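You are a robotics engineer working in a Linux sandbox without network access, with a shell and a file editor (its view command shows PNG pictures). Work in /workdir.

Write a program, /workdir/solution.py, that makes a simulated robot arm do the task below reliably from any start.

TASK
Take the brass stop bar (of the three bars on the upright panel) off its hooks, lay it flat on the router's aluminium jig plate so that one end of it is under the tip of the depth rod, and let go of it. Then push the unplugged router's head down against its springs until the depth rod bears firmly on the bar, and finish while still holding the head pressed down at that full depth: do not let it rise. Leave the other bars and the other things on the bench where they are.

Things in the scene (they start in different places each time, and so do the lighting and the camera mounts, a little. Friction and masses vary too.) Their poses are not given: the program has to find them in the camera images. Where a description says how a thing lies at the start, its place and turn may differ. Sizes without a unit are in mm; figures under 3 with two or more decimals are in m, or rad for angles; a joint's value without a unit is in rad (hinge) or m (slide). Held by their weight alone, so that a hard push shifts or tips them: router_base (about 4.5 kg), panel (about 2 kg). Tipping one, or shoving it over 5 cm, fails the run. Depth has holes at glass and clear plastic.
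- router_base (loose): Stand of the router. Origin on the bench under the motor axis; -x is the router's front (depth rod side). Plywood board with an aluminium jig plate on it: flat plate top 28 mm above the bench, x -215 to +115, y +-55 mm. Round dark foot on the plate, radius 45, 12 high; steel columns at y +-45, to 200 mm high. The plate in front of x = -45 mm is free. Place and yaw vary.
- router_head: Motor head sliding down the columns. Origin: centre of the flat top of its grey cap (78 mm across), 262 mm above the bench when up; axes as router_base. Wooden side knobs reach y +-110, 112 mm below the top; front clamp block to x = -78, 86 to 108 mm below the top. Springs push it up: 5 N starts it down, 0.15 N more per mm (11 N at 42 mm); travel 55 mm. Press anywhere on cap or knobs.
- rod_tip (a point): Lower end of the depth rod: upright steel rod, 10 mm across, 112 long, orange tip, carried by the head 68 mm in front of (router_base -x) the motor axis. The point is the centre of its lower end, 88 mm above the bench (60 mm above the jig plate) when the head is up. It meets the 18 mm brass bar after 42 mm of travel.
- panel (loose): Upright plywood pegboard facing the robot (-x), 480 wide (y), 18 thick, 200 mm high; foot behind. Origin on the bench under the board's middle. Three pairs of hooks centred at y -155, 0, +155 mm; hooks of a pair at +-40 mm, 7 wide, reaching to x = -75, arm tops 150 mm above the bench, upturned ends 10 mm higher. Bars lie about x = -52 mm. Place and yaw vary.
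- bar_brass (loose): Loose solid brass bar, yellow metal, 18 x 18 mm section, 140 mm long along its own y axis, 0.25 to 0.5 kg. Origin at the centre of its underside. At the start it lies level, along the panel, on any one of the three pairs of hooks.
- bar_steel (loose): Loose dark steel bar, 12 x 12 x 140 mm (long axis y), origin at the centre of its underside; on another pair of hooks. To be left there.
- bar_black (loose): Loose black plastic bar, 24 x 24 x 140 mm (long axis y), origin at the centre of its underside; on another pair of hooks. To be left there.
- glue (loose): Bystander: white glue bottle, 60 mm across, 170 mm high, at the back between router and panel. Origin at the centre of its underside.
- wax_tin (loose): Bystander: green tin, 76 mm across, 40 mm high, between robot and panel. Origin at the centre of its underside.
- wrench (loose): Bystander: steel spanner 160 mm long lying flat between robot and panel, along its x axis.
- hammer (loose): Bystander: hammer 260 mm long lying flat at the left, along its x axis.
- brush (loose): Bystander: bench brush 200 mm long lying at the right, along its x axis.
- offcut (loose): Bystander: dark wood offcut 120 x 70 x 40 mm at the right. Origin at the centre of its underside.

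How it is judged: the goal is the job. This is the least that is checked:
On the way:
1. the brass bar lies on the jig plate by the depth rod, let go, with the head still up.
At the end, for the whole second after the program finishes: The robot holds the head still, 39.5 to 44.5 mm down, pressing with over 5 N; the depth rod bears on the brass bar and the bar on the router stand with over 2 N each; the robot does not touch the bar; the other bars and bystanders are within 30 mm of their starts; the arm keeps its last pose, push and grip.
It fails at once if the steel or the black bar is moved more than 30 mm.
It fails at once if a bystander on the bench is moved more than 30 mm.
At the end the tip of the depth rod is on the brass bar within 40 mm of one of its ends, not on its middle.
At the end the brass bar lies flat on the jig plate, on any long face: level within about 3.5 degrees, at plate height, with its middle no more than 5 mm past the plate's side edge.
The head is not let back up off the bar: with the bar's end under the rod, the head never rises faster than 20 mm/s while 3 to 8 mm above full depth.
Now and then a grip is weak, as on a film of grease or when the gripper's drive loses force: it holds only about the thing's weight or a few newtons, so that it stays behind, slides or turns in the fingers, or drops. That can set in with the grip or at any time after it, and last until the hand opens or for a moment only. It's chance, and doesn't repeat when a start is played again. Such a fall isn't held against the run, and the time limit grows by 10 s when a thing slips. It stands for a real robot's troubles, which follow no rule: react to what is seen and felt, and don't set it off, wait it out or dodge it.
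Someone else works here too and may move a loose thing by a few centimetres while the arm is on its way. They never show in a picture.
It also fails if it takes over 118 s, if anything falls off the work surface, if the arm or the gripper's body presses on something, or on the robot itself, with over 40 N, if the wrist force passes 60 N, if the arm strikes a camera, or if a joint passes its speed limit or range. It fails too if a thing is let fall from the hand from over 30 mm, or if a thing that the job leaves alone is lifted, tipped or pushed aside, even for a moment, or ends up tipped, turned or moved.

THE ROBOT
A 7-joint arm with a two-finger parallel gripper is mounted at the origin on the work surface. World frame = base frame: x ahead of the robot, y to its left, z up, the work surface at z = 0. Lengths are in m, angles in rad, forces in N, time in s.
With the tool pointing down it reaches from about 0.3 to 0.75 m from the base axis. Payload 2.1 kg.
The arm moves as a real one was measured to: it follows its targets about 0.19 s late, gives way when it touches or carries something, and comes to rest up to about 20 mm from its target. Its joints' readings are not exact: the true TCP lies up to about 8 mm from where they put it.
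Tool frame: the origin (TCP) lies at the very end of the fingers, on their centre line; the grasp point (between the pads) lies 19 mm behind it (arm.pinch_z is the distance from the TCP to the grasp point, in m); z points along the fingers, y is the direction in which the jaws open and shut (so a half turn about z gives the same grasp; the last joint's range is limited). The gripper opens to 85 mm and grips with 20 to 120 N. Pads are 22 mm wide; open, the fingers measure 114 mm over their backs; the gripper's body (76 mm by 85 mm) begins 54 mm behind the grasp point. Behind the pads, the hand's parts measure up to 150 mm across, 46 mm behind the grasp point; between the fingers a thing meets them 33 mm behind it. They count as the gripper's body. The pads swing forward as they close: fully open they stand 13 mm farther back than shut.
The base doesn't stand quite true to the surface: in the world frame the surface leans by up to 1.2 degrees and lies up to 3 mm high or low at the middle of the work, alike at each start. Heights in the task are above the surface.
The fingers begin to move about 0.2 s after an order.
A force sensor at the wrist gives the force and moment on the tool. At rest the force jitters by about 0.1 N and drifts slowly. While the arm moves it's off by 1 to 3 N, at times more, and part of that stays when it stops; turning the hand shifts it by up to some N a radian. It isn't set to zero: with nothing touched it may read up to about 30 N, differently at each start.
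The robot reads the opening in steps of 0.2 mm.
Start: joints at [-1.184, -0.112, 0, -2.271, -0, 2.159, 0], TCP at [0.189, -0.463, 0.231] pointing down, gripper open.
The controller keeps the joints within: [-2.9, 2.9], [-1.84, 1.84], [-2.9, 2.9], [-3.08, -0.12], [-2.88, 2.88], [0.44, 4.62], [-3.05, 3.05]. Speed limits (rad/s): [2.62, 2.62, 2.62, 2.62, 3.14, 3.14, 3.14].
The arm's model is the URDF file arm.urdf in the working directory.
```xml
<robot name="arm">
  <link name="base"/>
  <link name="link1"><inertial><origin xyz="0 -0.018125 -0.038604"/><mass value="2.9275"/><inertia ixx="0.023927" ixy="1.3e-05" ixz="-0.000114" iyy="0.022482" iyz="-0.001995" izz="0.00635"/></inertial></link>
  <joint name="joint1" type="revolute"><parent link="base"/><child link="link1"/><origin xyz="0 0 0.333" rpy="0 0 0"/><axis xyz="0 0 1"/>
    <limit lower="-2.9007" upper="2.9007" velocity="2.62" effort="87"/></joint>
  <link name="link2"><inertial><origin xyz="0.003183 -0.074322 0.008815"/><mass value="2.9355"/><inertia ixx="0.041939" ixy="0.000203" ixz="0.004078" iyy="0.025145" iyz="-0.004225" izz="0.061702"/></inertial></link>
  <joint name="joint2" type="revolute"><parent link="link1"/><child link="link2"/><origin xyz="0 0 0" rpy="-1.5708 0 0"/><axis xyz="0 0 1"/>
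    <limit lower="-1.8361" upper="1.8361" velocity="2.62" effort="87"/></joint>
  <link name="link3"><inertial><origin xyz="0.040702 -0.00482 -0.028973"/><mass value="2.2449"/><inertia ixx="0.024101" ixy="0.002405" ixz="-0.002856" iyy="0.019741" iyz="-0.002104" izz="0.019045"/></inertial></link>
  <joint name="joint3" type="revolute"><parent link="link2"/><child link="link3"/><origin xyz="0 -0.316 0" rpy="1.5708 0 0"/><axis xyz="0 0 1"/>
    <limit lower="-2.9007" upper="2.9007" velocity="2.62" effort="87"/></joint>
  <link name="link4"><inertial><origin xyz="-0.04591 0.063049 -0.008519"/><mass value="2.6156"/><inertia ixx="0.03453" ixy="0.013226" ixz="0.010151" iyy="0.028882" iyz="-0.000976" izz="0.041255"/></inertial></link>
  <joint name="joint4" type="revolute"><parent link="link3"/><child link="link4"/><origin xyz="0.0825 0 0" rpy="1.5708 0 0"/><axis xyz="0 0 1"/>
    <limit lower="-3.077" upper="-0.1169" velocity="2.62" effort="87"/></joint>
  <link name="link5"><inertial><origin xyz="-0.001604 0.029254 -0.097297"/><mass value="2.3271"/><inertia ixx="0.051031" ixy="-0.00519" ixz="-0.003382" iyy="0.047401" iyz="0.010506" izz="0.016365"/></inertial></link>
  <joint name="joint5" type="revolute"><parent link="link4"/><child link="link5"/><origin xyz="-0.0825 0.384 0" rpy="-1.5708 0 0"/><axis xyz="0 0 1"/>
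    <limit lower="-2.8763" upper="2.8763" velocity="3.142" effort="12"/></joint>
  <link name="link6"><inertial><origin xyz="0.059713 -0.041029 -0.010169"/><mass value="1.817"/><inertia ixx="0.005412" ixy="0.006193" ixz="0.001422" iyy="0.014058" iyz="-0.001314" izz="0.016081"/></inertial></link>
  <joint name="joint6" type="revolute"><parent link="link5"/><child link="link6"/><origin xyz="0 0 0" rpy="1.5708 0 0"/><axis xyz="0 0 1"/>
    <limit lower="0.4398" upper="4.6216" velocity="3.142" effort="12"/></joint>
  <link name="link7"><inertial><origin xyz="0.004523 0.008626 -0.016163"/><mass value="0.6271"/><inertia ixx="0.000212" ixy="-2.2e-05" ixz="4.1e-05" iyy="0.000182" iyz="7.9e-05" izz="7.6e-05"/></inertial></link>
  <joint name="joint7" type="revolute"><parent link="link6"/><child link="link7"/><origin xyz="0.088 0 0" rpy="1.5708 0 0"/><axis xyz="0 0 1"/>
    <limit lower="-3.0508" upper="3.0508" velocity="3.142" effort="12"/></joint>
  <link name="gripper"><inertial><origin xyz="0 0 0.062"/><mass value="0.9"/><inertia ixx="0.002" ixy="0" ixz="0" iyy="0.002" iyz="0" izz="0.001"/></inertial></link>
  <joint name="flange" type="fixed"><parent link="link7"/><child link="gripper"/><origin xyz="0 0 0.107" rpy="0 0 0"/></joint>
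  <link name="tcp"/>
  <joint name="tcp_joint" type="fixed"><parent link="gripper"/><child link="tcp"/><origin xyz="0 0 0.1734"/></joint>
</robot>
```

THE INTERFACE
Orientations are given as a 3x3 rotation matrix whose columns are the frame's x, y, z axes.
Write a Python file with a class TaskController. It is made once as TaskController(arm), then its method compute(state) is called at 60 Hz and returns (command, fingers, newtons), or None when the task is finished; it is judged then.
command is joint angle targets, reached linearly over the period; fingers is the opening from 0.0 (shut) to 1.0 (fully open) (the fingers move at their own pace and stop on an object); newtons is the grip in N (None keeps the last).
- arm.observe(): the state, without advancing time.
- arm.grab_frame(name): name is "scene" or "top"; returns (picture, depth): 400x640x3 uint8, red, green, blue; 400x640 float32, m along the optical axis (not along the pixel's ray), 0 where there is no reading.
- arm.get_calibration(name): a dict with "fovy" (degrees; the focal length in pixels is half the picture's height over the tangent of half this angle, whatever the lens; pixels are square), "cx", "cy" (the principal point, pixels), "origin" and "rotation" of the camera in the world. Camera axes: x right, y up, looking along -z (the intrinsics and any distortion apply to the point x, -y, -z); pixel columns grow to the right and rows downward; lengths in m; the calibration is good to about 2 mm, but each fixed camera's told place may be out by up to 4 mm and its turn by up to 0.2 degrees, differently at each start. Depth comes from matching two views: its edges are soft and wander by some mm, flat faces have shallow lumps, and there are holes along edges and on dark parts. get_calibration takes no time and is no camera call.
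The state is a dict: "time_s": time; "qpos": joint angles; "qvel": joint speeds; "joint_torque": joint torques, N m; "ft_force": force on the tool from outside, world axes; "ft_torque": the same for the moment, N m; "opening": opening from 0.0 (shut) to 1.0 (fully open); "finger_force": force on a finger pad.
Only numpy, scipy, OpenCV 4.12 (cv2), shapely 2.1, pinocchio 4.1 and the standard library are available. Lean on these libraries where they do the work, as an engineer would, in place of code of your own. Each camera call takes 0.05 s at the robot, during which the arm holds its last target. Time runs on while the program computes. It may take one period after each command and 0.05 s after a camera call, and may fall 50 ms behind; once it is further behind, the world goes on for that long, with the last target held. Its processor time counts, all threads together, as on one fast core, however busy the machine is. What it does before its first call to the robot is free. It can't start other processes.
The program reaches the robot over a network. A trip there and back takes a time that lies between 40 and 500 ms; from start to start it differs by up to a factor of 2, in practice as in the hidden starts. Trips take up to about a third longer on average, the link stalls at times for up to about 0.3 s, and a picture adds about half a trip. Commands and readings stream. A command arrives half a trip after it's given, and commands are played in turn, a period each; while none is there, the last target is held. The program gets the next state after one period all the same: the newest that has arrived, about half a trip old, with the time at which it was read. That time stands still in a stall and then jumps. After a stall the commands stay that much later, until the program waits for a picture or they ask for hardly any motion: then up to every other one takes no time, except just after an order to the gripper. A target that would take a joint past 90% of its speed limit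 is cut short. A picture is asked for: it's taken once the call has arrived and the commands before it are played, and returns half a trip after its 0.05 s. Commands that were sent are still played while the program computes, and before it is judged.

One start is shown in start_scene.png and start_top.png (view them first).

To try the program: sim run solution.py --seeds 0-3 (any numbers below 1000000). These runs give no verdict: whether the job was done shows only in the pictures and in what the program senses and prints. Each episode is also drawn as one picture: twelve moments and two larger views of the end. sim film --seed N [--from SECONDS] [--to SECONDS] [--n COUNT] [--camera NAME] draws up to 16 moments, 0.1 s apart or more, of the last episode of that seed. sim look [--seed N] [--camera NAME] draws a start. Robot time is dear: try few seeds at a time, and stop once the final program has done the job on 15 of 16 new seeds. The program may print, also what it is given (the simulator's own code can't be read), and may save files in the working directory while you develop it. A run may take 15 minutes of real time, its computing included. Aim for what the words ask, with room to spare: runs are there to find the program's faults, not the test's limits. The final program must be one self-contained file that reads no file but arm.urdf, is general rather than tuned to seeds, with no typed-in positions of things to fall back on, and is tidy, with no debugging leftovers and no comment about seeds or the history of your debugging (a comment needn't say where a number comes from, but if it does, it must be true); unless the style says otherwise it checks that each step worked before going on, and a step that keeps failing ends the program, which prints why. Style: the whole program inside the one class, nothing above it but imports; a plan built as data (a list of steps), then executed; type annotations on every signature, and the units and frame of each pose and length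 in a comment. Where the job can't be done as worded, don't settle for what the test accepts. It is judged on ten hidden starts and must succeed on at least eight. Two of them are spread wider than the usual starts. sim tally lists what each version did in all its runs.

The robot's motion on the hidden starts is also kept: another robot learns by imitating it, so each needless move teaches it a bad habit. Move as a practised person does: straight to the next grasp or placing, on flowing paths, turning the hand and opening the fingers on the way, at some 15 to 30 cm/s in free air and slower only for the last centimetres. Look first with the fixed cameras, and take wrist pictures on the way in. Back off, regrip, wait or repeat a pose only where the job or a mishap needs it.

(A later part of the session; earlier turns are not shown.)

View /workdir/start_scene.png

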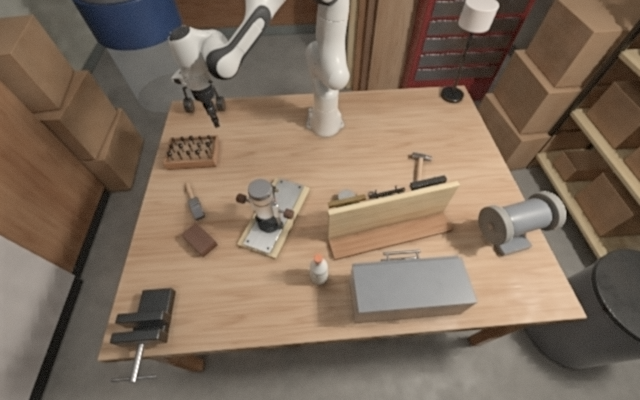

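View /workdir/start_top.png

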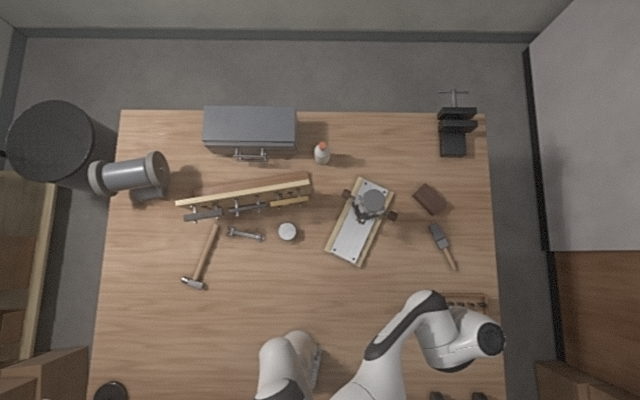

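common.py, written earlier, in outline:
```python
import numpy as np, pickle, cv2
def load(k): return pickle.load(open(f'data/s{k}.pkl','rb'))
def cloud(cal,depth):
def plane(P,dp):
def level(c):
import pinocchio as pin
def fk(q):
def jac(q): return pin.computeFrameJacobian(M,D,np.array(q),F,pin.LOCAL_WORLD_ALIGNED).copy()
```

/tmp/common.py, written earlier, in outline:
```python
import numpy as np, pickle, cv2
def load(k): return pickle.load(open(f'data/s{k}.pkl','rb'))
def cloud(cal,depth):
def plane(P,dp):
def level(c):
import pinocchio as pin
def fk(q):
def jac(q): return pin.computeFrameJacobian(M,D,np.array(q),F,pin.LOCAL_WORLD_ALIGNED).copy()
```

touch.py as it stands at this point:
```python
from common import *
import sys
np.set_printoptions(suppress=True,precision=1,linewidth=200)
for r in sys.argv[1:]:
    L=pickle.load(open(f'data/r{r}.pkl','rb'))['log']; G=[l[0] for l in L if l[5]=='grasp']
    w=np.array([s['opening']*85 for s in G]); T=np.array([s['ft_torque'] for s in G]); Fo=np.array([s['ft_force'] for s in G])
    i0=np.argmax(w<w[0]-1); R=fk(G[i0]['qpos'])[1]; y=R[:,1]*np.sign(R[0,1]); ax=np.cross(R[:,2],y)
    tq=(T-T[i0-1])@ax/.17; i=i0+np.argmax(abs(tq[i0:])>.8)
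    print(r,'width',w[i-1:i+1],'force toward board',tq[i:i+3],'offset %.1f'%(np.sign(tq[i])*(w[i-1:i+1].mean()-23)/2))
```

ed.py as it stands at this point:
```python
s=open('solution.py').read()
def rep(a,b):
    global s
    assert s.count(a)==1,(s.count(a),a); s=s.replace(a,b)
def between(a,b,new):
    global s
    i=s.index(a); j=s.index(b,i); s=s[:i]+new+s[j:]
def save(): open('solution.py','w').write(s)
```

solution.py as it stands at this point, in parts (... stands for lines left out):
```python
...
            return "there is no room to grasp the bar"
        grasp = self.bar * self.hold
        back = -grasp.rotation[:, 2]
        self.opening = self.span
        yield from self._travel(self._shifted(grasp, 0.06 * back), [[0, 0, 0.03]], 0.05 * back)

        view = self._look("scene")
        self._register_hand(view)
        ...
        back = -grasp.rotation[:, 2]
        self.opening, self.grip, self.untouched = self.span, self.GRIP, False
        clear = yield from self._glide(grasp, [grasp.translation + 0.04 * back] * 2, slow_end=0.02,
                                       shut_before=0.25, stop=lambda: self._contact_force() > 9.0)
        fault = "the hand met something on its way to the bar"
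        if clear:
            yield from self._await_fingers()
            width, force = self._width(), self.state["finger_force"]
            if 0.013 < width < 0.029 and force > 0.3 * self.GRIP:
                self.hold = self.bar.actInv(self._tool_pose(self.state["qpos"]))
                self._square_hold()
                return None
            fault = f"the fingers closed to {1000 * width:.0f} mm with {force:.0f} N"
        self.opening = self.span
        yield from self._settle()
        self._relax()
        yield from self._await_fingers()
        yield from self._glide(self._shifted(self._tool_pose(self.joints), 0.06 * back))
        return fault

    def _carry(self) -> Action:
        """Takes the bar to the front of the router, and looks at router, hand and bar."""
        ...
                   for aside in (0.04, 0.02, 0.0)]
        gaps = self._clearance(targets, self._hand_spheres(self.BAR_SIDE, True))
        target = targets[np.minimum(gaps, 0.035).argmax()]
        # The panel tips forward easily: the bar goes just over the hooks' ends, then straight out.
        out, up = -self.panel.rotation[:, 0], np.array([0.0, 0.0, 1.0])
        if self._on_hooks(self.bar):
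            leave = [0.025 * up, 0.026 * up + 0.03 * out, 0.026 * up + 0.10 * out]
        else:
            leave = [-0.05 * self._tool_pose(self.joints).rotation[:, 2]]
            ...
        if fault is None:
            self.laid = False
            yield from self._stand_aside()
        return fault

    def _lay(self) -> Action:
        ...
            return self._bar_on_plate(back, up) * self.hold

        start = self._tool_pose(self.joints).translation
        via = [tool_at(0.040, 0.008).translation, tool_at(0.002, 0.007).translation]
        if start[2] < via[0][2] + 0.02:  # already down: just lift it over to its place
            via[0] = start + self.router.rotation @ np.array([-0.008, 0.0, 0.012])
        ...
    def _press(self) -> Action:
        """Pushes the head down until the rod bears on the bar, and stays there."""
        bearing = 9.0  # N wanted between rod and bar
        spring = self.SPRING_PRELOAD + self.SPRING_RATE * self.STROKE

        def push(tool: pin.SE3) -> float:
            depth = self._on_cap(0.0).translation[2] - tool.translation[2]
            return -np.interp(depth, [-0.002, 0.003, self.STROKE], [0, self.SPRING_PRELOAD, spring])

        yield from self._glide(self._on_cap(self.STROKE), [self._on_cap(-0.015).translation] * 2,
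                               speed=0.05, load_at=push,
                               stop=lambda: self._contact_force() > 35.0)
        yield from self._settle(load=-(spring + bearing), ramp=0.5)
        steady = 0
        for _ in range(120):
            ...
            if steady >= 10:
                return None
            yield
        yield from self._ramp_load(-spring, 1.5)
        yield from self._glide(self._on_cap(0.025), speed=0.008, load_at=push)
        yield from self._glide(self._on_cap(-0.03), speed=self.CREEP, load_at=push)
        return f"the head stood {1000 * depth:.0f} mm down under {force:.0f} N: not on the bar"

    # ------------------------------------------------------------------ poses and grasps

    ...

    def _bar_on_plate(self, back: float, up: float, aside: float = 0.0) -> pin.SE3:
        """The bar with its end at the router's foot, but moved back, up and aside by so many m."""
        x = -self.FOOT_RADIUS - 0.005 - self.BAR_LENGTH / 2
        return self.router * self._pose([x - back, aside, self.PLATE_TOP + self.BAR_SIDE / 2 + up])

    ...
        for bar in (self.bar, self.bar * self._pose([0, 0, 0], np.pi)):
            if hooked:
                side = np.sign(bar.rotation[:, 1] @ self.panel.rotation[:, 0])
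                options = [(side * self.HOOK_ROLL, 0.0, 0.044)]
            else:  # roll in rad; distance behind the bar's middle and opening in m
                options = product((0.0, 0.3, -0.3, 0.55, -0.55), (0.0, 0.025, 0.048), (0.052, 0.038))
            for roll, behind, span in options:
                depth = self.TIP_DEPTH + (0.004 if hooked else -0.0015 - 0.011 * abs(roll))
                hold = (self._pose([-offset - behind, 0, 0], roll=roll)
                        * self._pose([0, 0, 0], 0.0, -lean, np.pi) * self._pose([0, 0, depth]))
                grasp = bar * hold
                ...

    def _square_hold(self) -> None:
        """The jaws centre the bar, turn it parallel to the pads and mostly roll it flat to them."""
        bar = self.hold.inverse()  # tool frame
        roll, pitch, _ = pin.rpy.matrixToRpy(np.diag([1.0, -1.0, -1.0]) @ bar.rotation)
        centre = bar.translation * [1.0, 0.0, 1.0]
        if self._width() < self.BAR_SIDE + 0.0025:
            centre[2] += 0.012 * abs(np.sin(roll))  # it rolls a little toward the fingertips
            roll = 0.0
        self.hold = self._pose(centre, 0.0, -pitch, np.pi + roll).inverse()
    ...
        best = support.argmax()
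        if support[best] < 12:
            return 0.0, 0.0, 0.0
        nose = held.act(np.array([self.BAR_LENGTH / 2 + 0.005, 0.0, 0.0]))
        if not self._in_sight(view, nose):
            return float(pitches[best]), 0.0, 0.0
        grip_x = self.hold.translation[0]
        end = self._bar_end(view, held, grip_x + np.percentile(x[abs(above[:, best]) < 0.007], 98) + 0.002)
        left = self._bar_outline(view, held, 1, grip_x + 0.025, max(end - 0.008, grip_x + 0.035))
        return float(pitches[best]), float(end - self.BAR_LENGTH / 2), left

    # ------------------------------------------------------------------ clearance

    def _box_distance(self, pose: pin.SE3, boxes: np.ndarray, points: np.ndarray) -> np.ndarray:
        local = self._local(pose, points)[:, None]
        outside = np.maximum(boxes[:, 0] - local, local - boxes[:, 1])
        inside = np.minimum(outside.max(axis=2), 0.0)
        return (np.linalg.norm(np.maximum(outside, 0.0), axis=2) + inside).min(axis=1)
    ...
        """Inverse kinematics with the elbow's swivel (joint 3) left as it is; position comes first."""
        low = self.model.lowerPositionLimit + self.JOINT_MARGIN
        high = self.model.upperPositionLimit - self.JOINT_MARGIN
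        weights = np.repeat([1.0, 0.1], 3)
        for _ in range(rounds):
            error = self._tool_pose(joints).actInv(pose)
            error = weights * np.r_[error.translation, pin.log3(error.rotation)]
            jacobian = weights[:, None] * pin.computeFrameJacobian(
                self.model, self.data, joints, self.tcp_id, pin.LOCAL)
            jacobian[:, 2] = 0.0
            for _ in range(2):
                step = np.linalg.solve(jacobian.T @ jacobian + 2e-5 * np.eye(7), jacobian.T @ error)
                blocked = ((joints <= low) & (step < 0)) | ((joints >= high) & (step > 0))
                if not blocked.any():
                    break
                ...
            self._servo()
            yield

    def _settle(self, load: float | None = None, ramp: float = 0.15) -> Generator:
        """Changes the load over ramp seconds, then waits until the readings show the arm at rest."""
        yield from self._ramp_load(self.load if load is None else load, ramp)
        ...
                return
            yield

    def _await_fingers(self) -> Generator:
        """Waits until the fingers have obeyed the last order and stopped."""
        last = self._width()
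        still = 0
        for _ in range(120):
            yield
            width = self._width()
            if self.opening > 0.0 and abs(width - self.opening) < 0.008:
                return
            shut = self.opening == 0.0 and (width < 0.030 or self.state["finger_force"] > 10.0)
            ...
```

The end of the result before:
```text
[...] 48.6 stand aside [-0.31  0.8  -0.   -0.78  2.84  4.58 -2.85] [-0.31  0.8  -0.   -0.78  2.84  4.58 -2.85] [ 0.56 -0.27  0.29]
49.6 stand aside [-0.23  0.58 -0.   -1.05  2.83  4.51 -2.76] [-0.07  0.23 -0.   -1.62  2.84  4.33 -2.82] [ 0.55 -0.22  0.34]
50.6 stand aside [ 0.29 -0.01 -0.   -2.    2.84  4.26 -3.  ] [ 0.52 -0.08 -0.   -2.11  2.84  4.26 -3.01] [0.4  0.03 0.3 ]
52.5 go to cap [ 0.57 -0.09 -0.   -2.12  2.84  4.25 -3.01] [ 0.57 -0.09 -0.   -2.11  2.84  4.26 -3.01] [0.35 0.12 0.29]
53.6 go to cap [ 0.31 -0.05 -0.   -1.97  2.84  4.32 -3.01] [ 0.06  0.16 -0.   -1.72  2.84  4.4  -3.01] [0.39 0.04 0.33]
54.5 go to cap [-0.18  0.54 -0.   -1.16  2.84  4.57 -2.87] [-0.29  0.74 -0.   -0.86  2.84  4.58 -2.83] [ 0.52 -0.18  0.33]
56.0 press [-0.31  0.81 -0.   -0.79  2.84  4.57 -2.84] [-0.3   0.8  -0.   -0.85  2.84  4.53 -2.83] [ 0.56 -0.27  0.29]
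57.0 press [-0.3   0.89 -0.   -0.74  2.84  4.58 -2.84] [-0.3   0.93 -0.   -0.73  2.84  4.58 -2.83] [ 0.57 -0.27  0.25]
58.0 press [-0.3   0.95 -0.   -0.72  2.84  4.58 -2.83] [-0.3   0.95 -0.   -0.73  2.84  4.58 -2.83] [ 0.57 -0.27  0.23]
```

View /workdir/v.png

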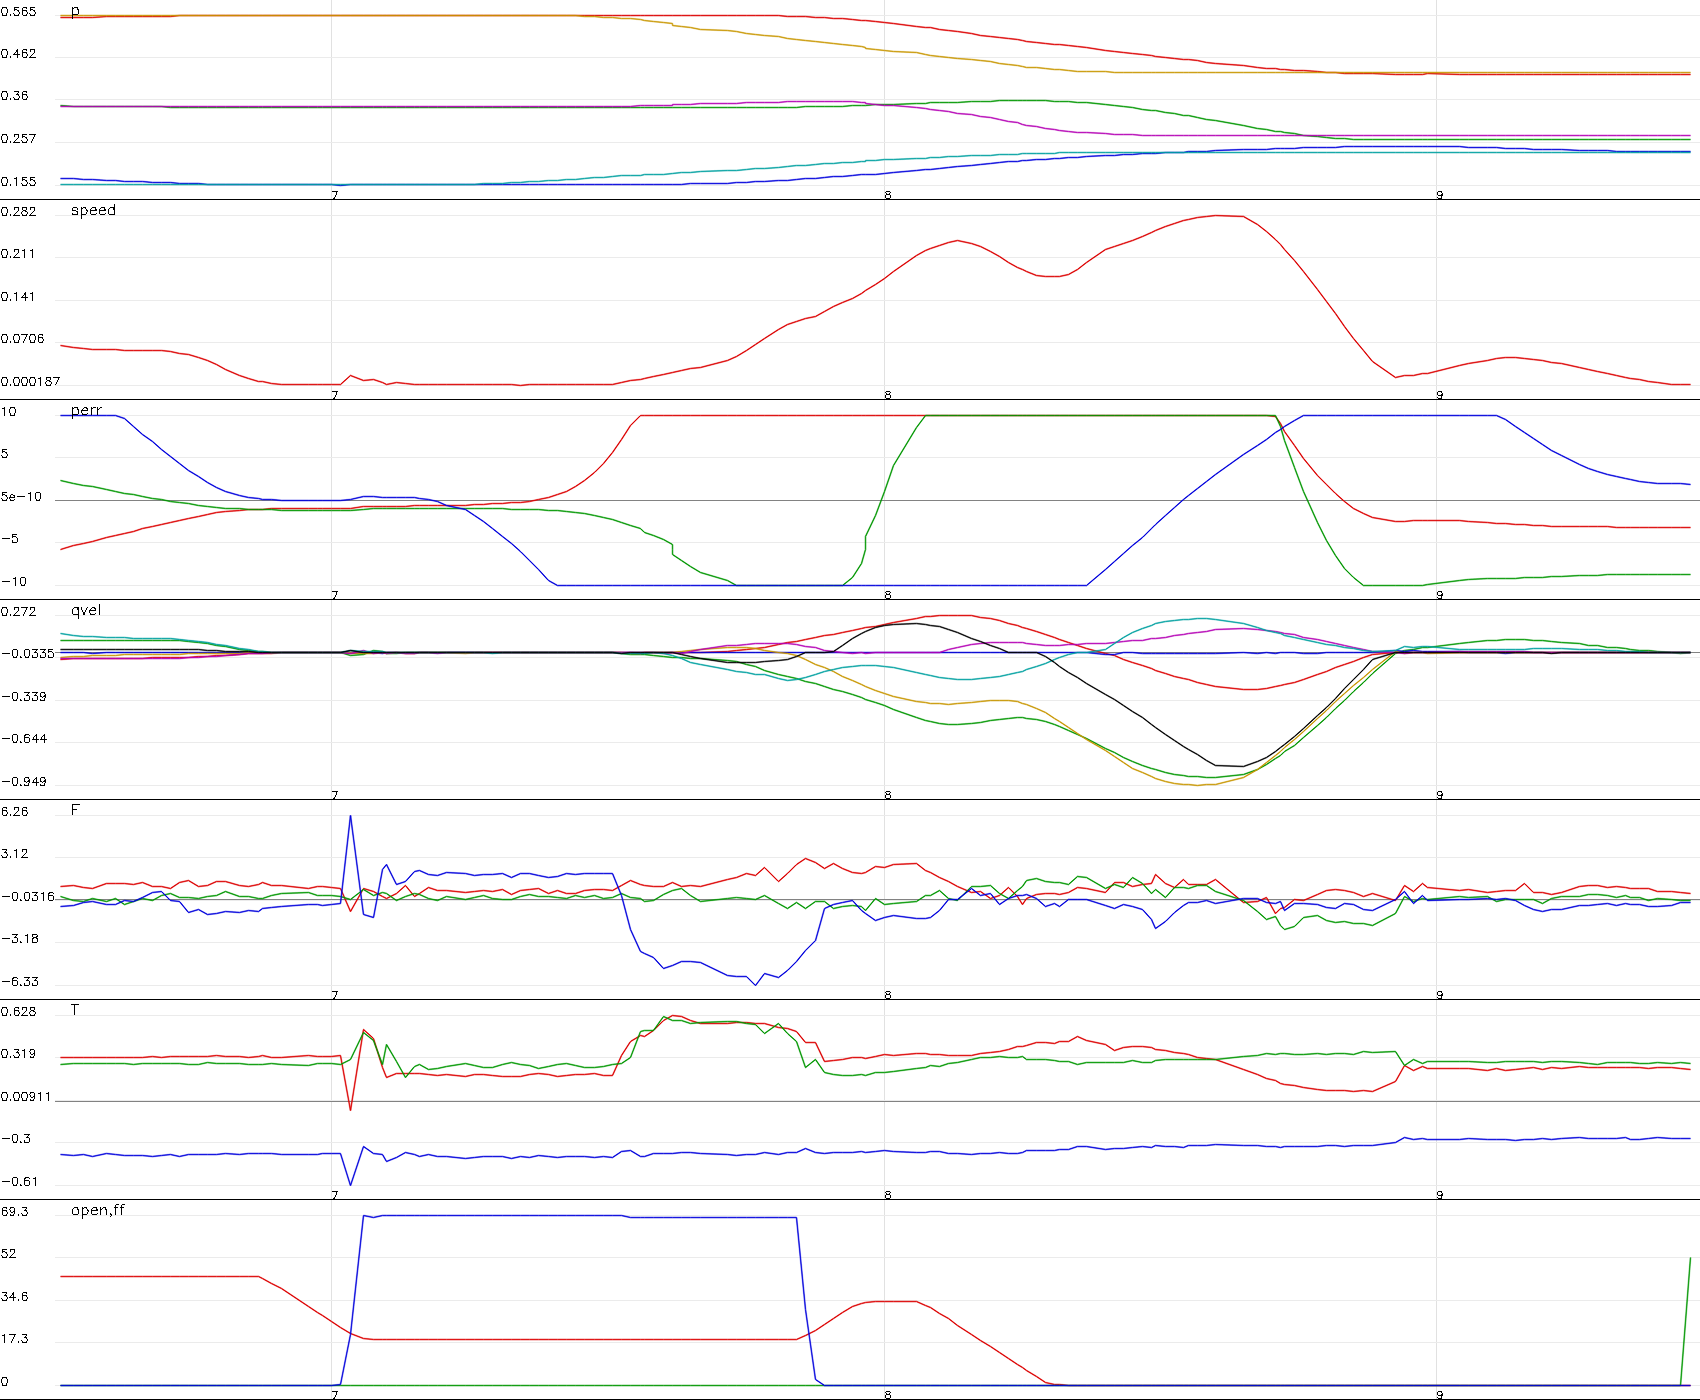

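```bash
cd /workdir; python3 - <<'E'
import cv2, numpy as np
im=cv2.imread('pics/part_1_18.png'); print(im.shape); H=im.shape[0]//3; W=im.shape[1]//4
t=[cv2.resize(im[i*H+50:i*H+140,j*W+150:j*W+250],None,fx=4.4,fy=4.4,interpolation=cv2.INTER_CUBIC) for i in range(3) for j in range(4)]
cv2.imwrite('v.png',np.vstack([np.hstack(t[i:i+4]) for i in(0,4,8)]))
from common import *
L=pickle.load(open('data/r24.pkl','rb'))['log']; p0=None
for l in L:
    s=l[0]
    if 7.4<s['time_s']<8.15:
        p=fk(s['qpos'])[0]; p0=p if p0 is None else p0; print('%.2f'%s['time_s'],((p-p0)*1000).round(1),round(s['opening']*85),end=' | ')
E
```

View /workdir/v.png

```text
(675, 1200, 3)
7.41 [0. 0. 0.] 19 | 7.42 [ 0. -0. -0.] 19 | 7.44 [ 0.  0. -0.] 19 | 7.46 [ 0. -0. -0.] 19 | 7.47 [-0.  0. -0.] 19 | 7.49 [0. 0. 0.] 19 | 7.51 [ 0. -0. -0.] 19 | 7.53 [0.  0.  0.1] 19 | 7.54 [0.1 0.  0.3] 19 | 7.56 [0.1 0.1 0.4] 19 | 7.57 [0.1 0.1 0.5] 19 | 7.58 [0.2 0.1 0.7] 19 | 7.60 [0.2 0.2 1. ] 19 | 7.62 [0.3 0.2 1.3] 19 | 7.62 [0.3 0.2 1.3] 19 | 7.62 [0.3 0.2 1.3] 19 | 7.63 [0.3 0.2 1.7] 19 | 7.65 [0.3 0.1 2.1] 19 | 7.67 [ 0.3 -0.   2.6] 19 | 7.72 [ 0.1 -0.2  4.3] 19 | 7.73 [ 0.  -0.2  5.1] 19 | 7.75 [-0.1 -0.2  6. ] 19 | 7.77 [-0.4 -0.1  7. ] 19 | 7.78 [-0.7  0.1  8.1] 19 | 7.81 [-1.4  0.3 10.1] 19 | 7.83 [-2.   0.5 11.6] 19 | 7.84 [-2.7  0.8 13.1] 19 | 7.86 [-3.6  1.1 14.6] 20 | 7.88 [-4.7  1.5 16. ] 22 | 7.89 [-5.8  2.  17.5] 25 | 7.91 [-7.   2.5 19.1] 27 | 7.92 [-8.4  3.2 20.6] 29 | 7.94 [-10.    3.9  22.2] 32 | 7.96 [-11.8   4.6  23.8] 33 | 7.97 [-12.7   5.   24.5] 34 | 7.97 [-12.7   5.   24.5] 34 | 7.98 [-14.7   5.8  26.1] 34 | 8.00 [-17.    6.6  27.8] 34 | 8.02 [-19.3   7.4  29.5] 34 | 8.06 [-26.    9.4  34.1] 34 | 8.07 [-28.9  10.2  36.2] 33 | 8.08 [-30.4  10.6  37.3] 32 | 8.10 [-33.4  11.3  39.4] 29 | 8.12 [-36.5  12.1  41.6] 27 | 8.13 [-39.7  12.8  43.8] 24 |
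```

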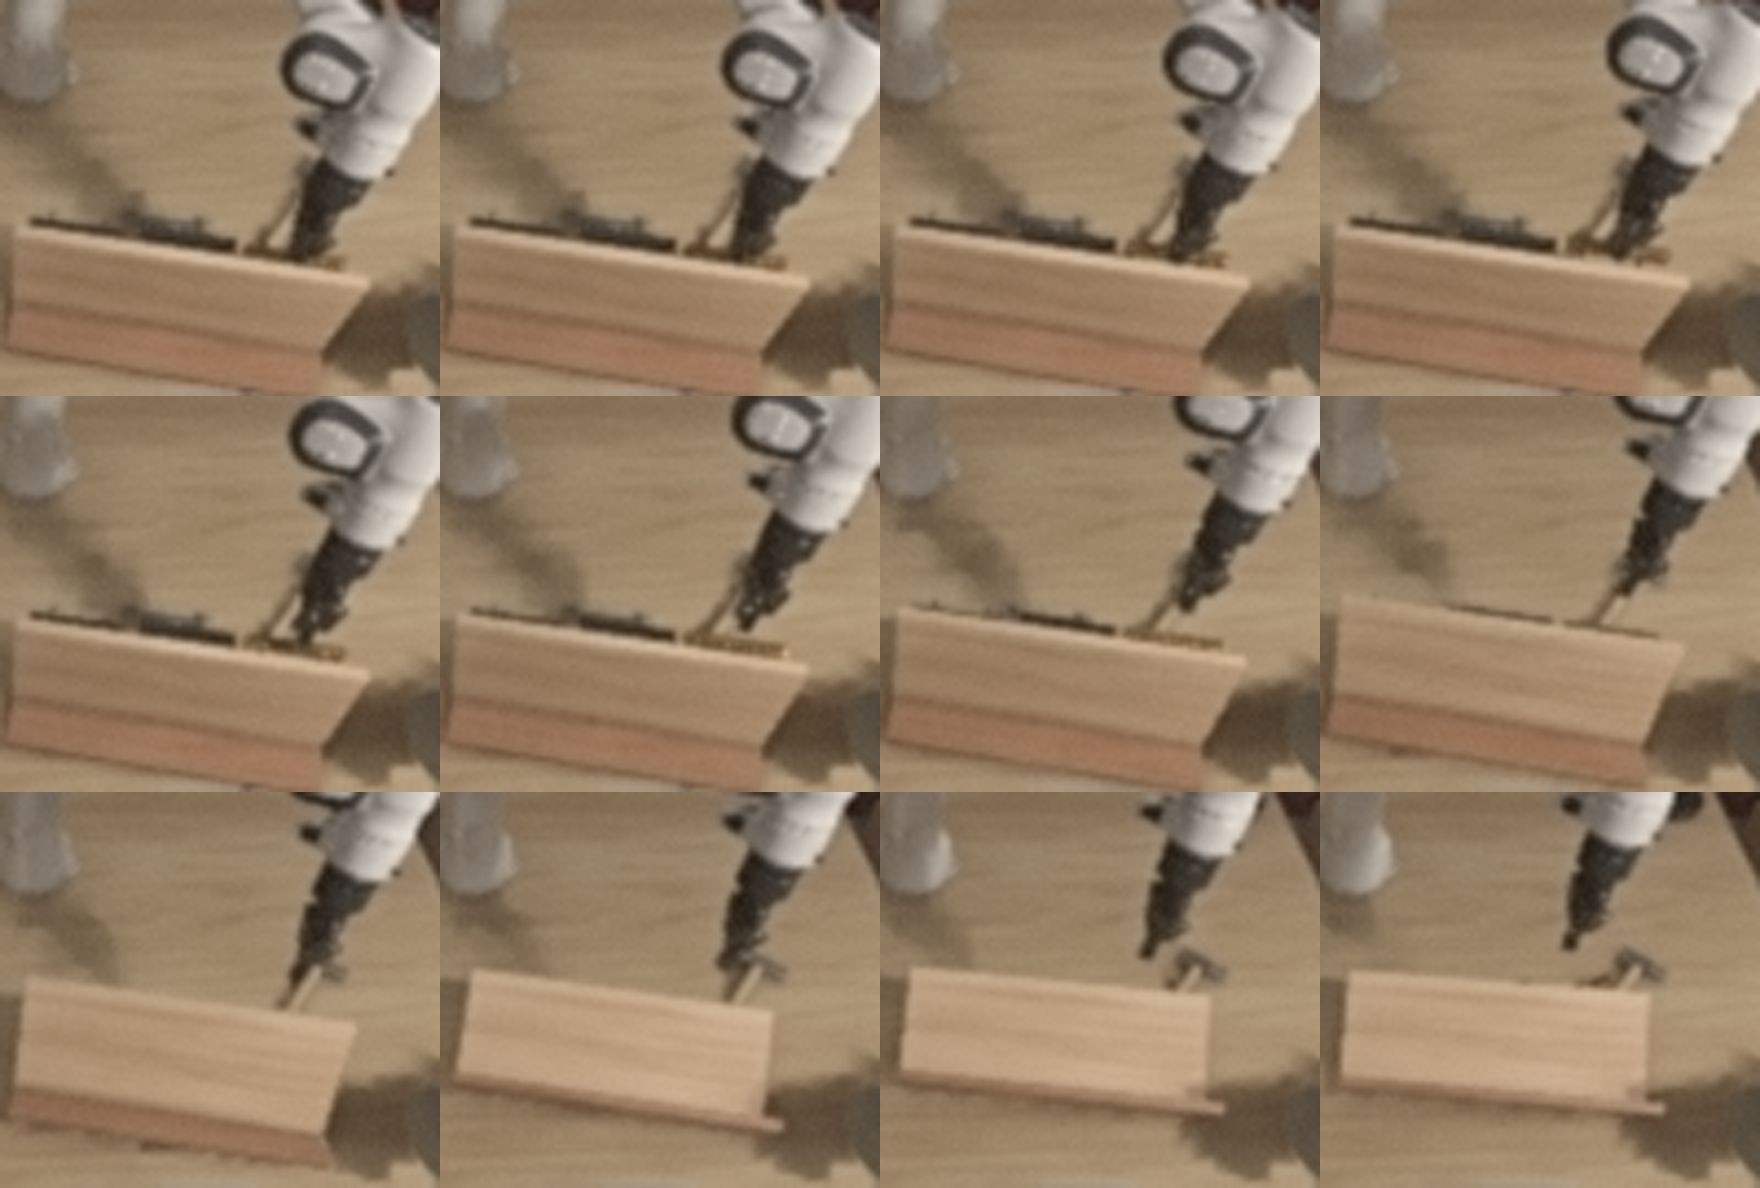

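```bash
cd /workdir; python3 touch.py 10 11 12 14 15 16 17 18 19 20 21 23 24 25 26 27 | sed 's/.*offset//' | tr '\n' ' '; python3 - <<'E'
from ed import *
rep('leave = [0.025 * up, 0.026 * up + 0.03 * out, 0.026 * up + 0.10 * out]','leave = [0.016 * up, 0.034 * up, 0.034 * up + 0.04 * out, 0.030 * up + 0.10 * out]')
rep('''        # The panel tips forward easily: the bar goes just over the hooks' ends, then straight out.''','''        # The panel tips forward easily: the bar goes straight up, then straight out, clear of it.''')
rep('''                                       shut_before=0.25, stop''','''                                       shut_before=0.15, stop''')
rep('''        if clear:
            yield from self._await_fingers()
''','''        if clear:
            if self._on_hooks(self.bar):  # ready to give way upward as the bar rolls on its hooks
                self.slide[:], self.load = 0.0, 0.5 * self.BAR_WEIGHT
                self._servo()
            yield from self._await_fingers()
''')
rep('''        self.opening = self.span
        yield from self._settle()
''','''        self.opening = self.span
        yield from self._settle(load=0.0)
''')
rep('''                options = [(side * self.HOOK_ROLL, 0.0, 0.044)]
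            else:  # roll in rad; distance behind the bar's middle and opening in m
                options = product((0.0, 0.3, -0.3, 0.55, -0.55), (0.0, 0.025, 0.048), (0.052, 0.038))
''','''                # Aimed a little toward the board, the jaws push the panel the way it cannot tip.
                options, aside = [(side * self.HOOK_ROLL, 0.0, 0.044)], side * 0.003
            else:  # roll in rad; distance behind the bar's middle and opening in m
                options = product((0.0, 0.25, -0.25, 0.5, -0.5), (0.0, 0.025, 0.048), (0.052, 0.038))
                aside = 0.0
''')
rep('self._pose([-offset - behind, 0, 0], roll=roll)','self._pose([-offset - behind, aside, 0], roll=roll)')
rep('depth = self.TIP_DEPTH + (0.004 if hooked else -0.0015 - 0.011 * abs(roll))','depth = self.TIP_DEPTH + (0.003 if hooked else 0.0015 - 0.010 * abs(roll))')
rep('''        bar = self.hold.inverse()  # tool frame
        roll, pitch, _ = pin.rpy.matrixToRpy(np.diag([1.0, -1.0, -1.0]) @ bar.rotation)
        centre = bar.translation * [1.0, 0.0, 1.0]
''','''        bar = self.hold.inverse()  # tool frame
        roll, pitch, _ = pin.rpy.matrixToRpy(np.diag([1.0, -1.0, -1.0]) @ bar.rotation)
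        sideways = bar.rotation[:, 1]
        centre = bar.translation - sideways * bar.translation[1] / sideways[1]
''')
rep('''                step = np.linalg.solve(jacobian.T @ jacobian + 2e-5 * np.eye(7), jacobian.T @ error)
''','''                step = np.linalg.solve(jacobian.T @ jacobian + np.diag(centring + 2e-5),
                                       jacobian.T @ error - centring * joints)
''')
rep('''        weights = np.repeat([1.0, 0.1], 3)
''','''        weights = np.repeat([1.0, 0.1], 3)
        centring = np.array([0, 0, 0, 0, 1e-4, 0, 0])  # keeps a straight wrist from flipping over
''')
between('    def _settle(self','@@@@' if False else '    def _await_fingers','''    def _wait_for(self, holds: Callable[[], bool], seconds: float,
                  patience: float = 2.5) -> Generator[None, None, bool]:
        """Waits until holds() has been true over so many seconds of readings, or patience ends."""
        since = None
        for _ in range(round(patience / self.PERIOD)):
            now = self.state["time_s"]
            since = (now if since is None else since) if holds() else None
            if since is not None and now - since >= seconds:
                return True
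            yield
        return False

    def _settle(self, load: float | None = None, ramp: float = 0.15) -> Generator:
        """Changes the load over ramp seconds, then waits until the readings show the arm at rest."""
        yield from self._ramp_load(self.load if load is None else load, ramp)
        yield from self._wait_for(lambda: True, self.lag - 0.1)
        yield from self._wait_for(lambda: abs(self.state["qvel"]).max() < 0.012, 0.06)

''')
import ed
i=ed.s.index('    def _await_fingers'); ed.s=ed.s[:i]+'''    def _await_fingers(self) -> Generator:
        """Waits until the fingers have opened as ordered, or have shut on something or on nothing."""
        if self.opening > 0.0:
            yield from self._wait_for(lambda: abs(self._width() - self.opening) < 0.008, 0.0)
        else:
            yield from self._wait_for(lambda: self.state["finger_force"] > 0.3 * self.grip
                                      or self._width() < 0.005, 0.08, patience=1.8)
'''
between('        yield from self._settle(load=-(spring + bearing)','        yield from self._ramp_load(-spring','''        yield from self._ramp_load(-(spring + bearing), 0.5)
        if (yield from self._wait_for(on_bar, 0.35)):
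            return None
        fault = f"the head stood {1000 * depth():.0f} mm down under {force():.0f} N: not on the bar"
''')
rep('''        return f"the head stood {1000 * depth:.0f} mm down under {force:.0f} N: not on the bar"
''','''        return fault
''')
between('        def push(tool','        yield from self._glide(self._on_cap(self.STROKE)','''        untouched = self._on_cap(0.0).translation[2]

        def push(tool: pin.SE3) -> float:
            return -np.interp(untouched - tool.translation[2], [-0.002, 0.003, self.STROKE],
                              [0.0, self.SPRING_PRELOAD, spring])

        def depth() -> float:
            return untouched - self._tool_pose(self.state["qpos"]).translation[2]

        def force() -> float:
            return self.state["ft_force"][2] - self.free_force[2]

        def on_bar() -> bool:  # without the bar the head would go deeper, against less force
            return abs(depth() - self.STROKE) < 0.007 and force() > spring + 0.55 * bearing

''')
rep('''self.STROKE

        untouched''','''self.STROKE
        untouched''')
between('        nose = held.act(np.array([self.BAR','    # ------------------------------------------------------------------ clearance','''        grip_x = self.hold.translation[0]
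        end = grip_x + np.percentile(x[abs(above[:, best]) < 0.007], 98) + 0.002
        forward = 0.0
        if self._in_sight(view, held.act(np.array([self.BAR_LENGTH / 2 + 0.005, 0.0, 0.0]))):
            end = self._bar_end(view, held, end)
            forward = end - self.BAR_LENGTH / 2
        left = self._bar_outline(view, held, 1, grip_x + 0.022, end - 0.008) if end > grip_x + 0.04 else 0.0
        return float(pitches[best]), forward, left

''')
rep('((0.040, 0.008), (0.002, 0.007))','') if False else None
rep('[tool_at(0.040, 0.008).translation, tool_at(0.002, 0.007).translation]','[tool_at(0.040, 0.007).translation, tool_at(0.002, 0.006).translation]')
rep('x = -self.FOOT_RADIUS - 0.005 -','x = -self.FOOT_RADIUS - 0.006 -')
save()
E
cat > kin.py <<'E'
from common import *
import solution, sys, time
from shapely.geometry import box
from shapely import affinity
np.set_printoptions(suppress=True,precision=2,linewidth=200)
Q0=np.array([-1.184,-0.112,0,-2.271,0,2.159,0])
class A:
    def observe(s): return dict(time_s=0,qpos=Q0,qvel=np.zeros(7),ft_force=np.zeros(3),opening=1.,finger_force=0)
class K(solution.TaskController):
    def _look(s,n): return None
    def _update_fixtures(s,v): pass
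    def _register_hand(s,v): s._anchor()
    def _find_bar(s,v): return s.bar if not s.laid else None
    def _bar_in_hand(s,v): return 0,0,0
    def _glide(s,goal,via=(),**k):
        r=yield from super()._glide(goal,via,**k); e=s._tool_pose(s.joints).actInv(goal)
        s.errs.append((np.linalg.norm(e.translation)*1000,np.degrees(np.linalg.norm(pin.log3(e.rotation))))); return r
def foot(p,b): return affinity.translate(affinity.rotate(b,K._yaw(p),(0,0),True),*p.translation[:2])
rng=np.random.default_rng(int(sys.argv[1])); n=0
while n<int(sys.argv[2]):
    c=K(A()); c.errs=[]; U=rng.uniform
    c.router=c._pose([U(.44,.72),U(-.43,-.1),0],U(-.75,.15)); c.panel=c._pose([U(.44,.68),U(.05,.34),0],U(-.65,.65))
    if foot(c.router,box(-.22,-.11,.12,.11)).distance(foot(c.panel,box(-.075,-.24,.1,.24)))<.02: continue
    n+=1; c.bar=c.panel*c._pose([-.052,rng.choice([-.155,0,.155]),.159],np.pi/2); c.scene_camera=c._pose([1.15,-.1,1.07]); b0=c.bar.translation.copy()
    t=0; Q=[]; out=[]; w=.085; fault=None
    for st in c.plan[1:]:
        g=st.action(); P=[]; t0=t
        while True:
            try: next(g)
            except StopIteration as e: fault=e.value; break
            t+=1/60; w=c.opening if c.opening>0 or st.name in('go to cap','press') else .018
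            c.state=dict(time_s=t,qpos=c.joints.copy(),qvel=np.zeros(7),ft_force=np.array([0,0,max(-c.load,0)]),opening=w/.085,finger_force=70); Q.append(c.joints.copy()); P.append(c._tool_pose(c.joints))
        if fault: print('FAULT',st.name,fault); break
        if st.name in('reach','carry','lay','go to cap'):
            p=np.array([x.translation for x in P]); far=np.linalg.norm(p-p[0],axis=1)>(.07 if st.name=='carry' else -1)
            c.ROUTER_BOXES=K.ROUTER_BOXES[2:]
            gp=c._clearance(P,c._hand_spheres(w,st.name in('carry','lay')))[far]; c.ROUTER_BOXES=K.ROUTER_BOXES
            out.append('%s %.1fs gap%3.0f z%3.0f'%(st.name[:5],t-t0,gp.min()*1000,p[:,2].max()*1000))
    Q=np.array(Q); E=np.array(c.errs)
    print('R%s %4.0f P%s %4.0f rb %.2f|'%(c.router.translation[:2],np.degrees(c._yaw(c.router)),c.panel.translation[:2],np.degrees(c._yaw(c.panel)),np.hypot(*b0[:2])),' | '.join(out),'| err %.1f'%E[:,0].max(),E[:,1].round(0),'q4 %.2f q5 %.2f q7 %.2f v %.1f'%(Q[:,3].min(),abs(Q[:,4]).max(),abs(Q[:,6]).max(),abs(np.diff(Q,axis=0)).max()*60))
E
echo; python3 kin.py 0 45
```

```text
 -1.1  -0.8  1.4  0.8  -2.3  1.4  1.4  -4.1  2.0  1.4  0.8  -3.3  1.6  1.5  0.8  6.1 
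R[ 0.62 -0.34]  -41 P[0.44 0.29]   31 rb 0.48| reach 3.5s gap 29 z259 | carry 3.1s gap 23 z184 | lay 1.5s gap  3 z116 | go to 2.3s gap 13 z335 | err 0.2 [0. 1. 0. 0. 0. 0.] q4 -3.03 q5 0.45 q7 2.04 v 1.3
R[ 0.45 -0.19]  -34 P[0.65 0.21]  -15 rb 0.64| reach 3.7s gap 29 z260 | carry 3.0s gap 22 z183 | lay 1.5s gap  3 z116 | go to 2.3s gap  5 z335 | err 0.1 [0. 0. 0. 0. 0. 0.] q4 -2.99 q5 0.39 q7 2.55 v 1.3
R[ 0.56 -0.42]  -37 P[0.6  0.24]    9 rb 0.65| reach 4.1s gap 29 z259 | carry 3.7s gap 24 z184 | lay 1.5s gap  3 z116 | go to 2.3s gap 13 z335 | err 0.1 [0. 0. 0. 0. 0. 0.] q4 -2.83 q5 0.47 q7 2.52 v 1.3
R[ 0.48 -0.19]  -16 P[0.51 0.19]   29 rb 0.50| reach 3.2s gap 29 z260 | carry 2.4s gap 24 z184 | lay 1.5s gap  3 z116 | go to 2.3s gap  8 z335 | err 0.0 [0. 0. 0. 0. 0. 0.] q4 -3.01 q5 0.15 q7 1.46 v 1.3
R[ 0.7  -0.31]  -14 P[0.52 0.22]  -12 rb 0.63| reach 4.1s gap 29 z259 | carry 4.4s gap 25 z241 | lay 1.5s gap  3 z116 | go to 2.3s gap 14 z335 | err 0.0 [0. 0. 0. 0. 0. 0.] q4 -2.86 q5 0.47 q7 2.89 v 1.3
R[ 0.69 -0.36]  -11 P[0.46 0.29]   21 rb 0.49| reach 3.5s gap 29 z259 | carry 3.8s gap 24 z184 | lay 1.5s gap  3 z116 | go to 2.3s gap 13 z335 | err 0.2 [0. 1. 0. 0. 0. 0.] q4 -3.03 q5 0.52 q7 2.28 v 1.3
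R[ 0.66 -0.35]  -40 P[0.54 0.11]  -30 rb 0.51| reach 3.5s gap 29 z259 | carry 3.7s gap 26 z301 | lay 1.5s gap  3 z116 | go to 2.3s gap 14 z335 | err 0.1 [0. 0. 0. 0. 0. 0.] q4 -2.81 q5 0.53 q7 2.90 v 1.3
R[ 0.52 -0.21]  -33 P[0.67 0.16]  -29 rb 0.65| reach 3.7s gap 29 z259 | carry 3.3s gap 23 z184 | lay 1.6s gap  3 z116 | go to 2.3s gap 14 z335 | err 0.0 [0. 0. 0. 0. 0. 0.] q4 -2.95 q5 0.47 q7 2.81 v 1.3
R[ 0.59 -0.17]  -22 P[0.62 0.26]   32 rb 0.66| reach 3.4s gap 28 z259 | carry 2.1s gap 23 z184 | lay 1.5s gap  3 z116 | go to 2.3s gap 14 z335 | err 0.0 [0. 0. 0. 0. 0. 0.] q4 -2.73 q5 0.13 q7 1.18 v 1.3
R[ 0.64 -0.12]    7 P[0.44 0.3 ]   36 rb 0.51| reach 3.2s gap 28 z259 | carry 2.8s gap 24 z184 | lay 1.5s gap  3 z116 | go to 2.3s gap 13 z335 | err 0.0 [0. 0. 0. 0. 0. 0.] q4 -2.87 q5 0.19 q7 1.33 v 1.3
R[ 0.71 -0.38]    7 P[0.65 0.29]   -1 rb 0.61| reach 3.4s gap 29 z259 | carry 3.9s gap 23 z184 | lay 1.5s gap  3 z116 | go to 2.3s gap 13 z335 | err 0.1 [0. 1. 0. 0. 0. 0.] q4 -2.68 q5 0.46 q7 2.25 v 1.3
R[ 0.45 -0.19]  -11 P[0.45 0.26]  -36 rb 0.35| reach 3.7s gap 31 z260 | carry 4.1s gap 21 z242 | lay 1.6s gap  3 z116 | go to 2.3s gap  4 z335 | err 1.6 [5. 6. 0. 0. 0. 0.] q4 -3.04 q5 0.36 q7 3.01 v 1.3
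R[ 0.65 -0.26]    5 P[0.46 0.29]  -32 rb 0.52| reach 3.7s gap 29 z259 | carry 4.0s gap 24 z301 | lay 1.5s gap  3 z116 | go to 2.3s gap 13 z335 | err 0.1 [0. 1. 0. 0. 0. 0.] q4 -2.84 q5 0.54 q7 0.75 v 1.1
R[ 0.5  -0.39]  -28 P[0.58 0.21]   23 rb 0.57| reach 3.4s gap 28 z259 | carry 3.0s gap 25 z184 | lay 1.5s gap  3 z116 | go to 2.3s gap 12 z335 | err 0.1 [0. 1. 0. 0. 0. 0.] q4 -2.83 q5 0.34 q7 1.84 v 1.3
R[ 0.6  -0.33]  -22 P[0.64 0.23]   34 rb 0.63| reach 3.5s gap 28 z259 | carry 2.8s gap 25 z184 | lay 1.5s gap  3 z116 | go to 2.3s gap 13 z335 | err 0.0 [0. 0. 0. 0. 0. 0.] q4 -2.69 q5 0.14 q7 1.45 v 1.3
R[ 0.59 -0.23]    1 P[0.47 0.17]   31 rb 0.45| reach 3.1s gap 28 z259 | carry 2.9s gap 23 z184 | lay 1.5s gap  3 z116 | go to 2.3s gap 12 z335 | err 0.1 [0. 1. 0. 0. 0. 0.] q4 -3.02 q5 0.24 q7 1.59 v 1.3
R[ 0.46 -0.21]  -29 P[0.61 0.32]  -28 rb 0.53| reach 3.7s gap 29 z260 | carry 3.5s gap 23 z184 | lay 1.5s gap  3 z116 | go to 2.3s gap  8 z335 | err 0.1 [0. 0. 0. 0. 0. 0.] q4 -2.99 q5 0.49 q7 2.94 v 1.3
R[ 0.46 -0.3 ]  -21 P[0.56 0.33]   21 rb 0.65| reach 4.2s gap 29 z260 | carry 3.7s gap 24 z184 | lay 1.5s gap  3 z116 | go to 2.3s gap 11 z335 | err 0.1 [0. 0. 0. 0. 0. 0.] q4 -3.04 q5 0.45 q7 2.45 v 1.3
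R[ 0.53 -0.34]    2 P[0.65 0.2 ]  -12 rb 0.64| reach 3.6s gap 29 z259 | carry 4.2s gap 24 z184 | lay 1.5s gap  3 z116 | go to 2.3s gap 13 z335 | err 0.1 [0. 0. 0. 0. 0. 0.] q4 -2.91 q5 0.48 q7 2.57 v 1.3
R[ 0.53 -0.37]    2 P[0.63 0.24]   34 rb 0.61| reach 3.9s gap 28 z259 | carry 3.8s gap 23 z184 | lay 1.5s gap  3 z116 | go to 2.3s gap 12 z335 | err 0.1 [0. 1. 0. 0. 0. 0.] q4 -2.88 q5 0.35 q7 1.91 v 1.3
R[ 0.64 -0.37]  -23 P[0.66 0.21]    6 rb 0.69| reach 4.1s gap 29 z259 | carry 3.8s gap 24 z184 | lay 1.5s gap  3 z116 | go to 2.3s gap 13 z335 | err 0.1 [0. 0. 0. 0. 0. 0.] q4 -2.75 q5 0.43 q7 2.44 v 1.3
R[ 0.59 -0.26]  -38 P[0.68 0.22]  -37 rb 0.55| reach 3.6s gap 29 z259 | carry 3.3s gap 21 z184 | lay 1.5s gap  3 z116 | go to 2.3s gap 14 z335 | err 0.1 [0. 0. 0. 0. 0. 0.] q4 -2.74 q5 0.50 q7 2.93 v 1.3
R[ 0.65 -0.37]  -23 P[0.46 0.26]  -31 rb 0.37| reach 3.6s gap 29 z259 | carry 4.2s gap 23 z241 | lay 1.5s gap  3 z116 | go to 2.3s gap 12 z335 | err 0.8 [2. 3. 0. 0. 0. 0.] q4 -2.99 q5 0.45 q7 3.01 v 1.3
R[ 0.68 -0.27]    4 P[0.62 0.32]  -28 rb 0.67| reach 4.1s gap 29 z259 | carry 4.6s gap 25 z241 | lay 1.5s gap  3 z116 | go to 2.3s gap 13 z335 | err 0.0 [0. 0. 0. 0. 0. 0.] q4 -2.77 q5 0.43 q7 2.98 v 1.3
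R[ 0.46 -0.41]    2 P[0.59 0.19]  -25 rb 0.49| reach 3.3s gap 29 z259 | carry 4.5s gap 22 z184 | lay 1.5s gap  3 z116 | go to 2.3s gap 13 z334 | err 0.1 [0. 1. 0. 0. 0. 0.] q4 -3.01 q5 0.56 q7 2.72 v 1.3
R[ 0.53 -0.2 ]  -19 P[0.56 0.28]  -30 rb 0.74| reach 4.3s gap 29 z259 | carry 3.8s gap 25 z241 | lay 1.5s gap  3 z116 | go to 2.3s gap 14 z335 | err 0.0 [0. 0. 0. 0. 0. 0.] q4 -2.91 q5 0.38 q7 0.52 v 1.1
R[ 0.6  -0.36]   -1 P[0.56 0.34]  -24 rb 0.50| reach 3.7s gap 29 z259 | carry 4.5s gap 23 z184 | lay 1.5s gap  3 z116 | go to 2.3s gap 13 z335 | err 0.1 [0. 0. 0. 0. 0. 0.] q4 -3.04 q5 0.52 q7 2.98 v 1.3
R[ 0.66 -0.27]   -1 P[0.58 0.24]   31 rb 0.58| reach 3.8s gap 29 z259 | carry 3.6s gap 24 z184 | lay 1.5s gap  3 z116 | go to 2.3s gap 12 z335 | err 0.1 [0. 1. 0. 0. 0. 0.] q4 -2.90 q5 0.43 q7 2.09 v 1.3
R[ 0.46 -0.15]  -23 P[0.52 0.34]   21 rb 0.55| reach 3.4s gap 29 z260 | carry 2.3s gap 21 z183 | lay 1.5s gap  3 z116 | go to 2.3s gap  5 z335 | err 0.0 [0. 0. 0. 0. 0. 0.] q4 -3.03 q5 0.15 q7 1.55 v 1.3
R[ 0.56 -0.14]  -38 P[0.61 0.28]   22 rb 0.62| reach 3.7s gap 29 z259 | carry 2.2s gap 23 z184 | lay 1.6s gap  3 z116 | go to 2.3s gap 13 z335 | err 0.1 [0. 1. 0. 1. 0. 0.] q4 -2.77 q5 0.37 q7 1.97 v 1.3
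R[ 0.47 -0.3 ]  -43 P[0.62 0.3 ]  -27 rb 0.66| reach 4.0s gap 29 z259 | carry 3.6s gap 25 z184 | lay 1.5s gap  3 z116 | go to 2.3s gap 14 z335 | err 0.0 [0. 0. 0. 0. 0. 0.] q4 -2.99 q5 0.44 q7 2.98 v 1.3
R[ 0.67 -0.11]    1 P[0.54 0.33]   35 rb 0.59| reach 4.1s gap 29 z259 | carry 3.3s gap 24 z184 | lay 1.5s gap  3 z116 | go to 2.3s gap 13 z335 | err 0.1 [0. 1. 0. 0. 0. 0.] q4 -2.91 q5 0.45 q7 2.20 v 1.3
R[ 0.58 -0.18]    4 P[0.55 0.3 ]   15 rb 0.64| reach 4.2s gap 29 z259 | carry 3.9s gap 24 z184 | lay 1.5s gap  3 z116 | go to 2.3s gap 12 z335 | err 0.1 [0. 0. 0. 0. 0. 0.] q4 -2.89 q5 0.48 q7 2.52 v 1.3
R[ 0.56 -0.29]  -13 P[0.47 0.32]   14 rb 0.48| reach 3.2s gap 29 z259 | carry 3.2s gap 22 z184 | lay 1.5s gap  3 z116 | go to 2.3s gap 12 z335 | err 0.2 [0. 1. 0. 0. 0. 0.] q4 -2.97 q5 0.48 q7 2.12 v 1.3
R[ 0.67 -0.25]   -1 P[0.68 0.15]  -25 rb 0.57| reach 3.2s gap 29 z259 | carry 3.8s gap 11 z184 | lay 1.5s gap  3 z116 | go to 2.3s gap 13 z335 | err 0.1 [0. 1. 0. 0. 0. 0.] q4 -2.66 q5 0.52 q7 2.56 v 1.3
R[ 0.65 -0.29]  -13 P[0.47 0.26]  -16 rb 0.50| reach 3.8s gap 29 z259 | carry 4.2s gap 25 z241 | lay 1.5s gap  3 z116 | go to 2.3s gap 14 z335 | err 0.1 [0. 0. 0. 0. 0. 0.] q4 -2.91 q5 0.52 q7 2.96 v 1.3
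R[ 0.49 -0.15]  -14 P[0.56 0.31]  -31 rb 0.48| reach 3.7s gap 29 z260 | carry 3.7s gap 14 z184 | lay 1.5s gap  3 z116 | go to 2.3s gap  8 z335 | err 0.4 [1. 2. 0. 0. 0. 0.] q4 -3.01 q5 0.47 q7 3.01 v 1.3
R[ 0.53 -0.37]   -8 P[0.53 0.15]   33 rb 0.47| reach 3.4s gap 29 z259 | carry 3.5s gap 24 z184 | lay 1.5s gap  3 z116 | go to 2.3s gap 12 z335 | err 0.1 [0. 1. 0. 0. 0. 0.] q4 -3.04 q5 0.41 q7 1.94 v 1.3
R[ 0.5  -0.26]  -42 P[0.48 0.31]   22 rb 0.51| reach 3.2s gap 28 z259 | carry 2.3s gap 24 z184 | lay 1.6s gap  3 z116 | go to 2.3s gap 13 z335 | err 0.1 [0. 1. 0. 0. 0. 0.] q4 -2.86 q5 0.35 q7 1.81 v 1.3
R[ 0.5  -0.25]  -42 P[0.61 0.26]   11 rb 0.61| reach 3.7s gap 29 z259 | carry 2.7s gap 24 z184 | lay 1.6s gap  3 z116 | go to 2.3s gap 13 z335 | err 0.1 [0. 1. 0. 0. 0. 0.] q4 -2.81 q5 0.45 q7 2.23 v 1.3
R[ 0.61 -0.41]  -30 P[0.58 0.16]   37 rb 0.51| reach 3.5s gap 28 z259 | carry 3.2s gap 23 z184 | lay 1.5s gap  3 z116 | go to 2.3s gap 13 z335 | err 0.1 [0. 1. 0. 0. 0. 0.] q4 -2.93 q5 0.32 q7 1.77 v 1.3
R[ 0.69 -0.32]  -31 P[0.64 0.22]   -2 rb 0.70| reach 4.1s gap 29 z259 | carry 3.7s gap 23 z184 | lay 1.5s gap  3 z116 | go to 2.3s gap 14 z335 | err 0.0 [0. 0. 0. 0. 0. 0.] q4 -2.76 q5 0.44 q7 2.60 v 1.3
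R[ 0.51 -0.41]  -42 P[0.58 0.11]   35 rb 0.49| reach 3.3s gap 28 z259 | carry 2.8s gap 24 z184 | lay 1.5s gap  3 z116 | go to 2.3s gap 13 z335 | err 0.1 [0. 1. 0. 0. 0. 0.] q4 -2.96 q5 0.25 q7 1.63 v 1.2
R[ 0.57 -0.3 ]  -31 P[0.62 0.24]   17 rb 0.62| reach 3.2s gap 28 z259 | carry 2.3s gap 24 z184 | lay 1.5s gap  3 z116 | go to 2.3s gap 13 z335 | err 0.0 [0. 0. 0. 0. 0. 0.] q4 -2.65 q5 0.22 q7 1.62 v 1.3
R[ 0.46 -0.31]  -16 P[0.54 0.06]  -23 rb 0.50| reach 3.3s gap 29 z259 | carry 3.8s gap 23 z241 | lay 1.5s gap  3 z116 | go to 2.3s gap 12 z335 | err 0.1 [0. 1. 0. 1. 0. 0.] q4 -2.91 q5 0.56 q7 2.68 v 1.3
```

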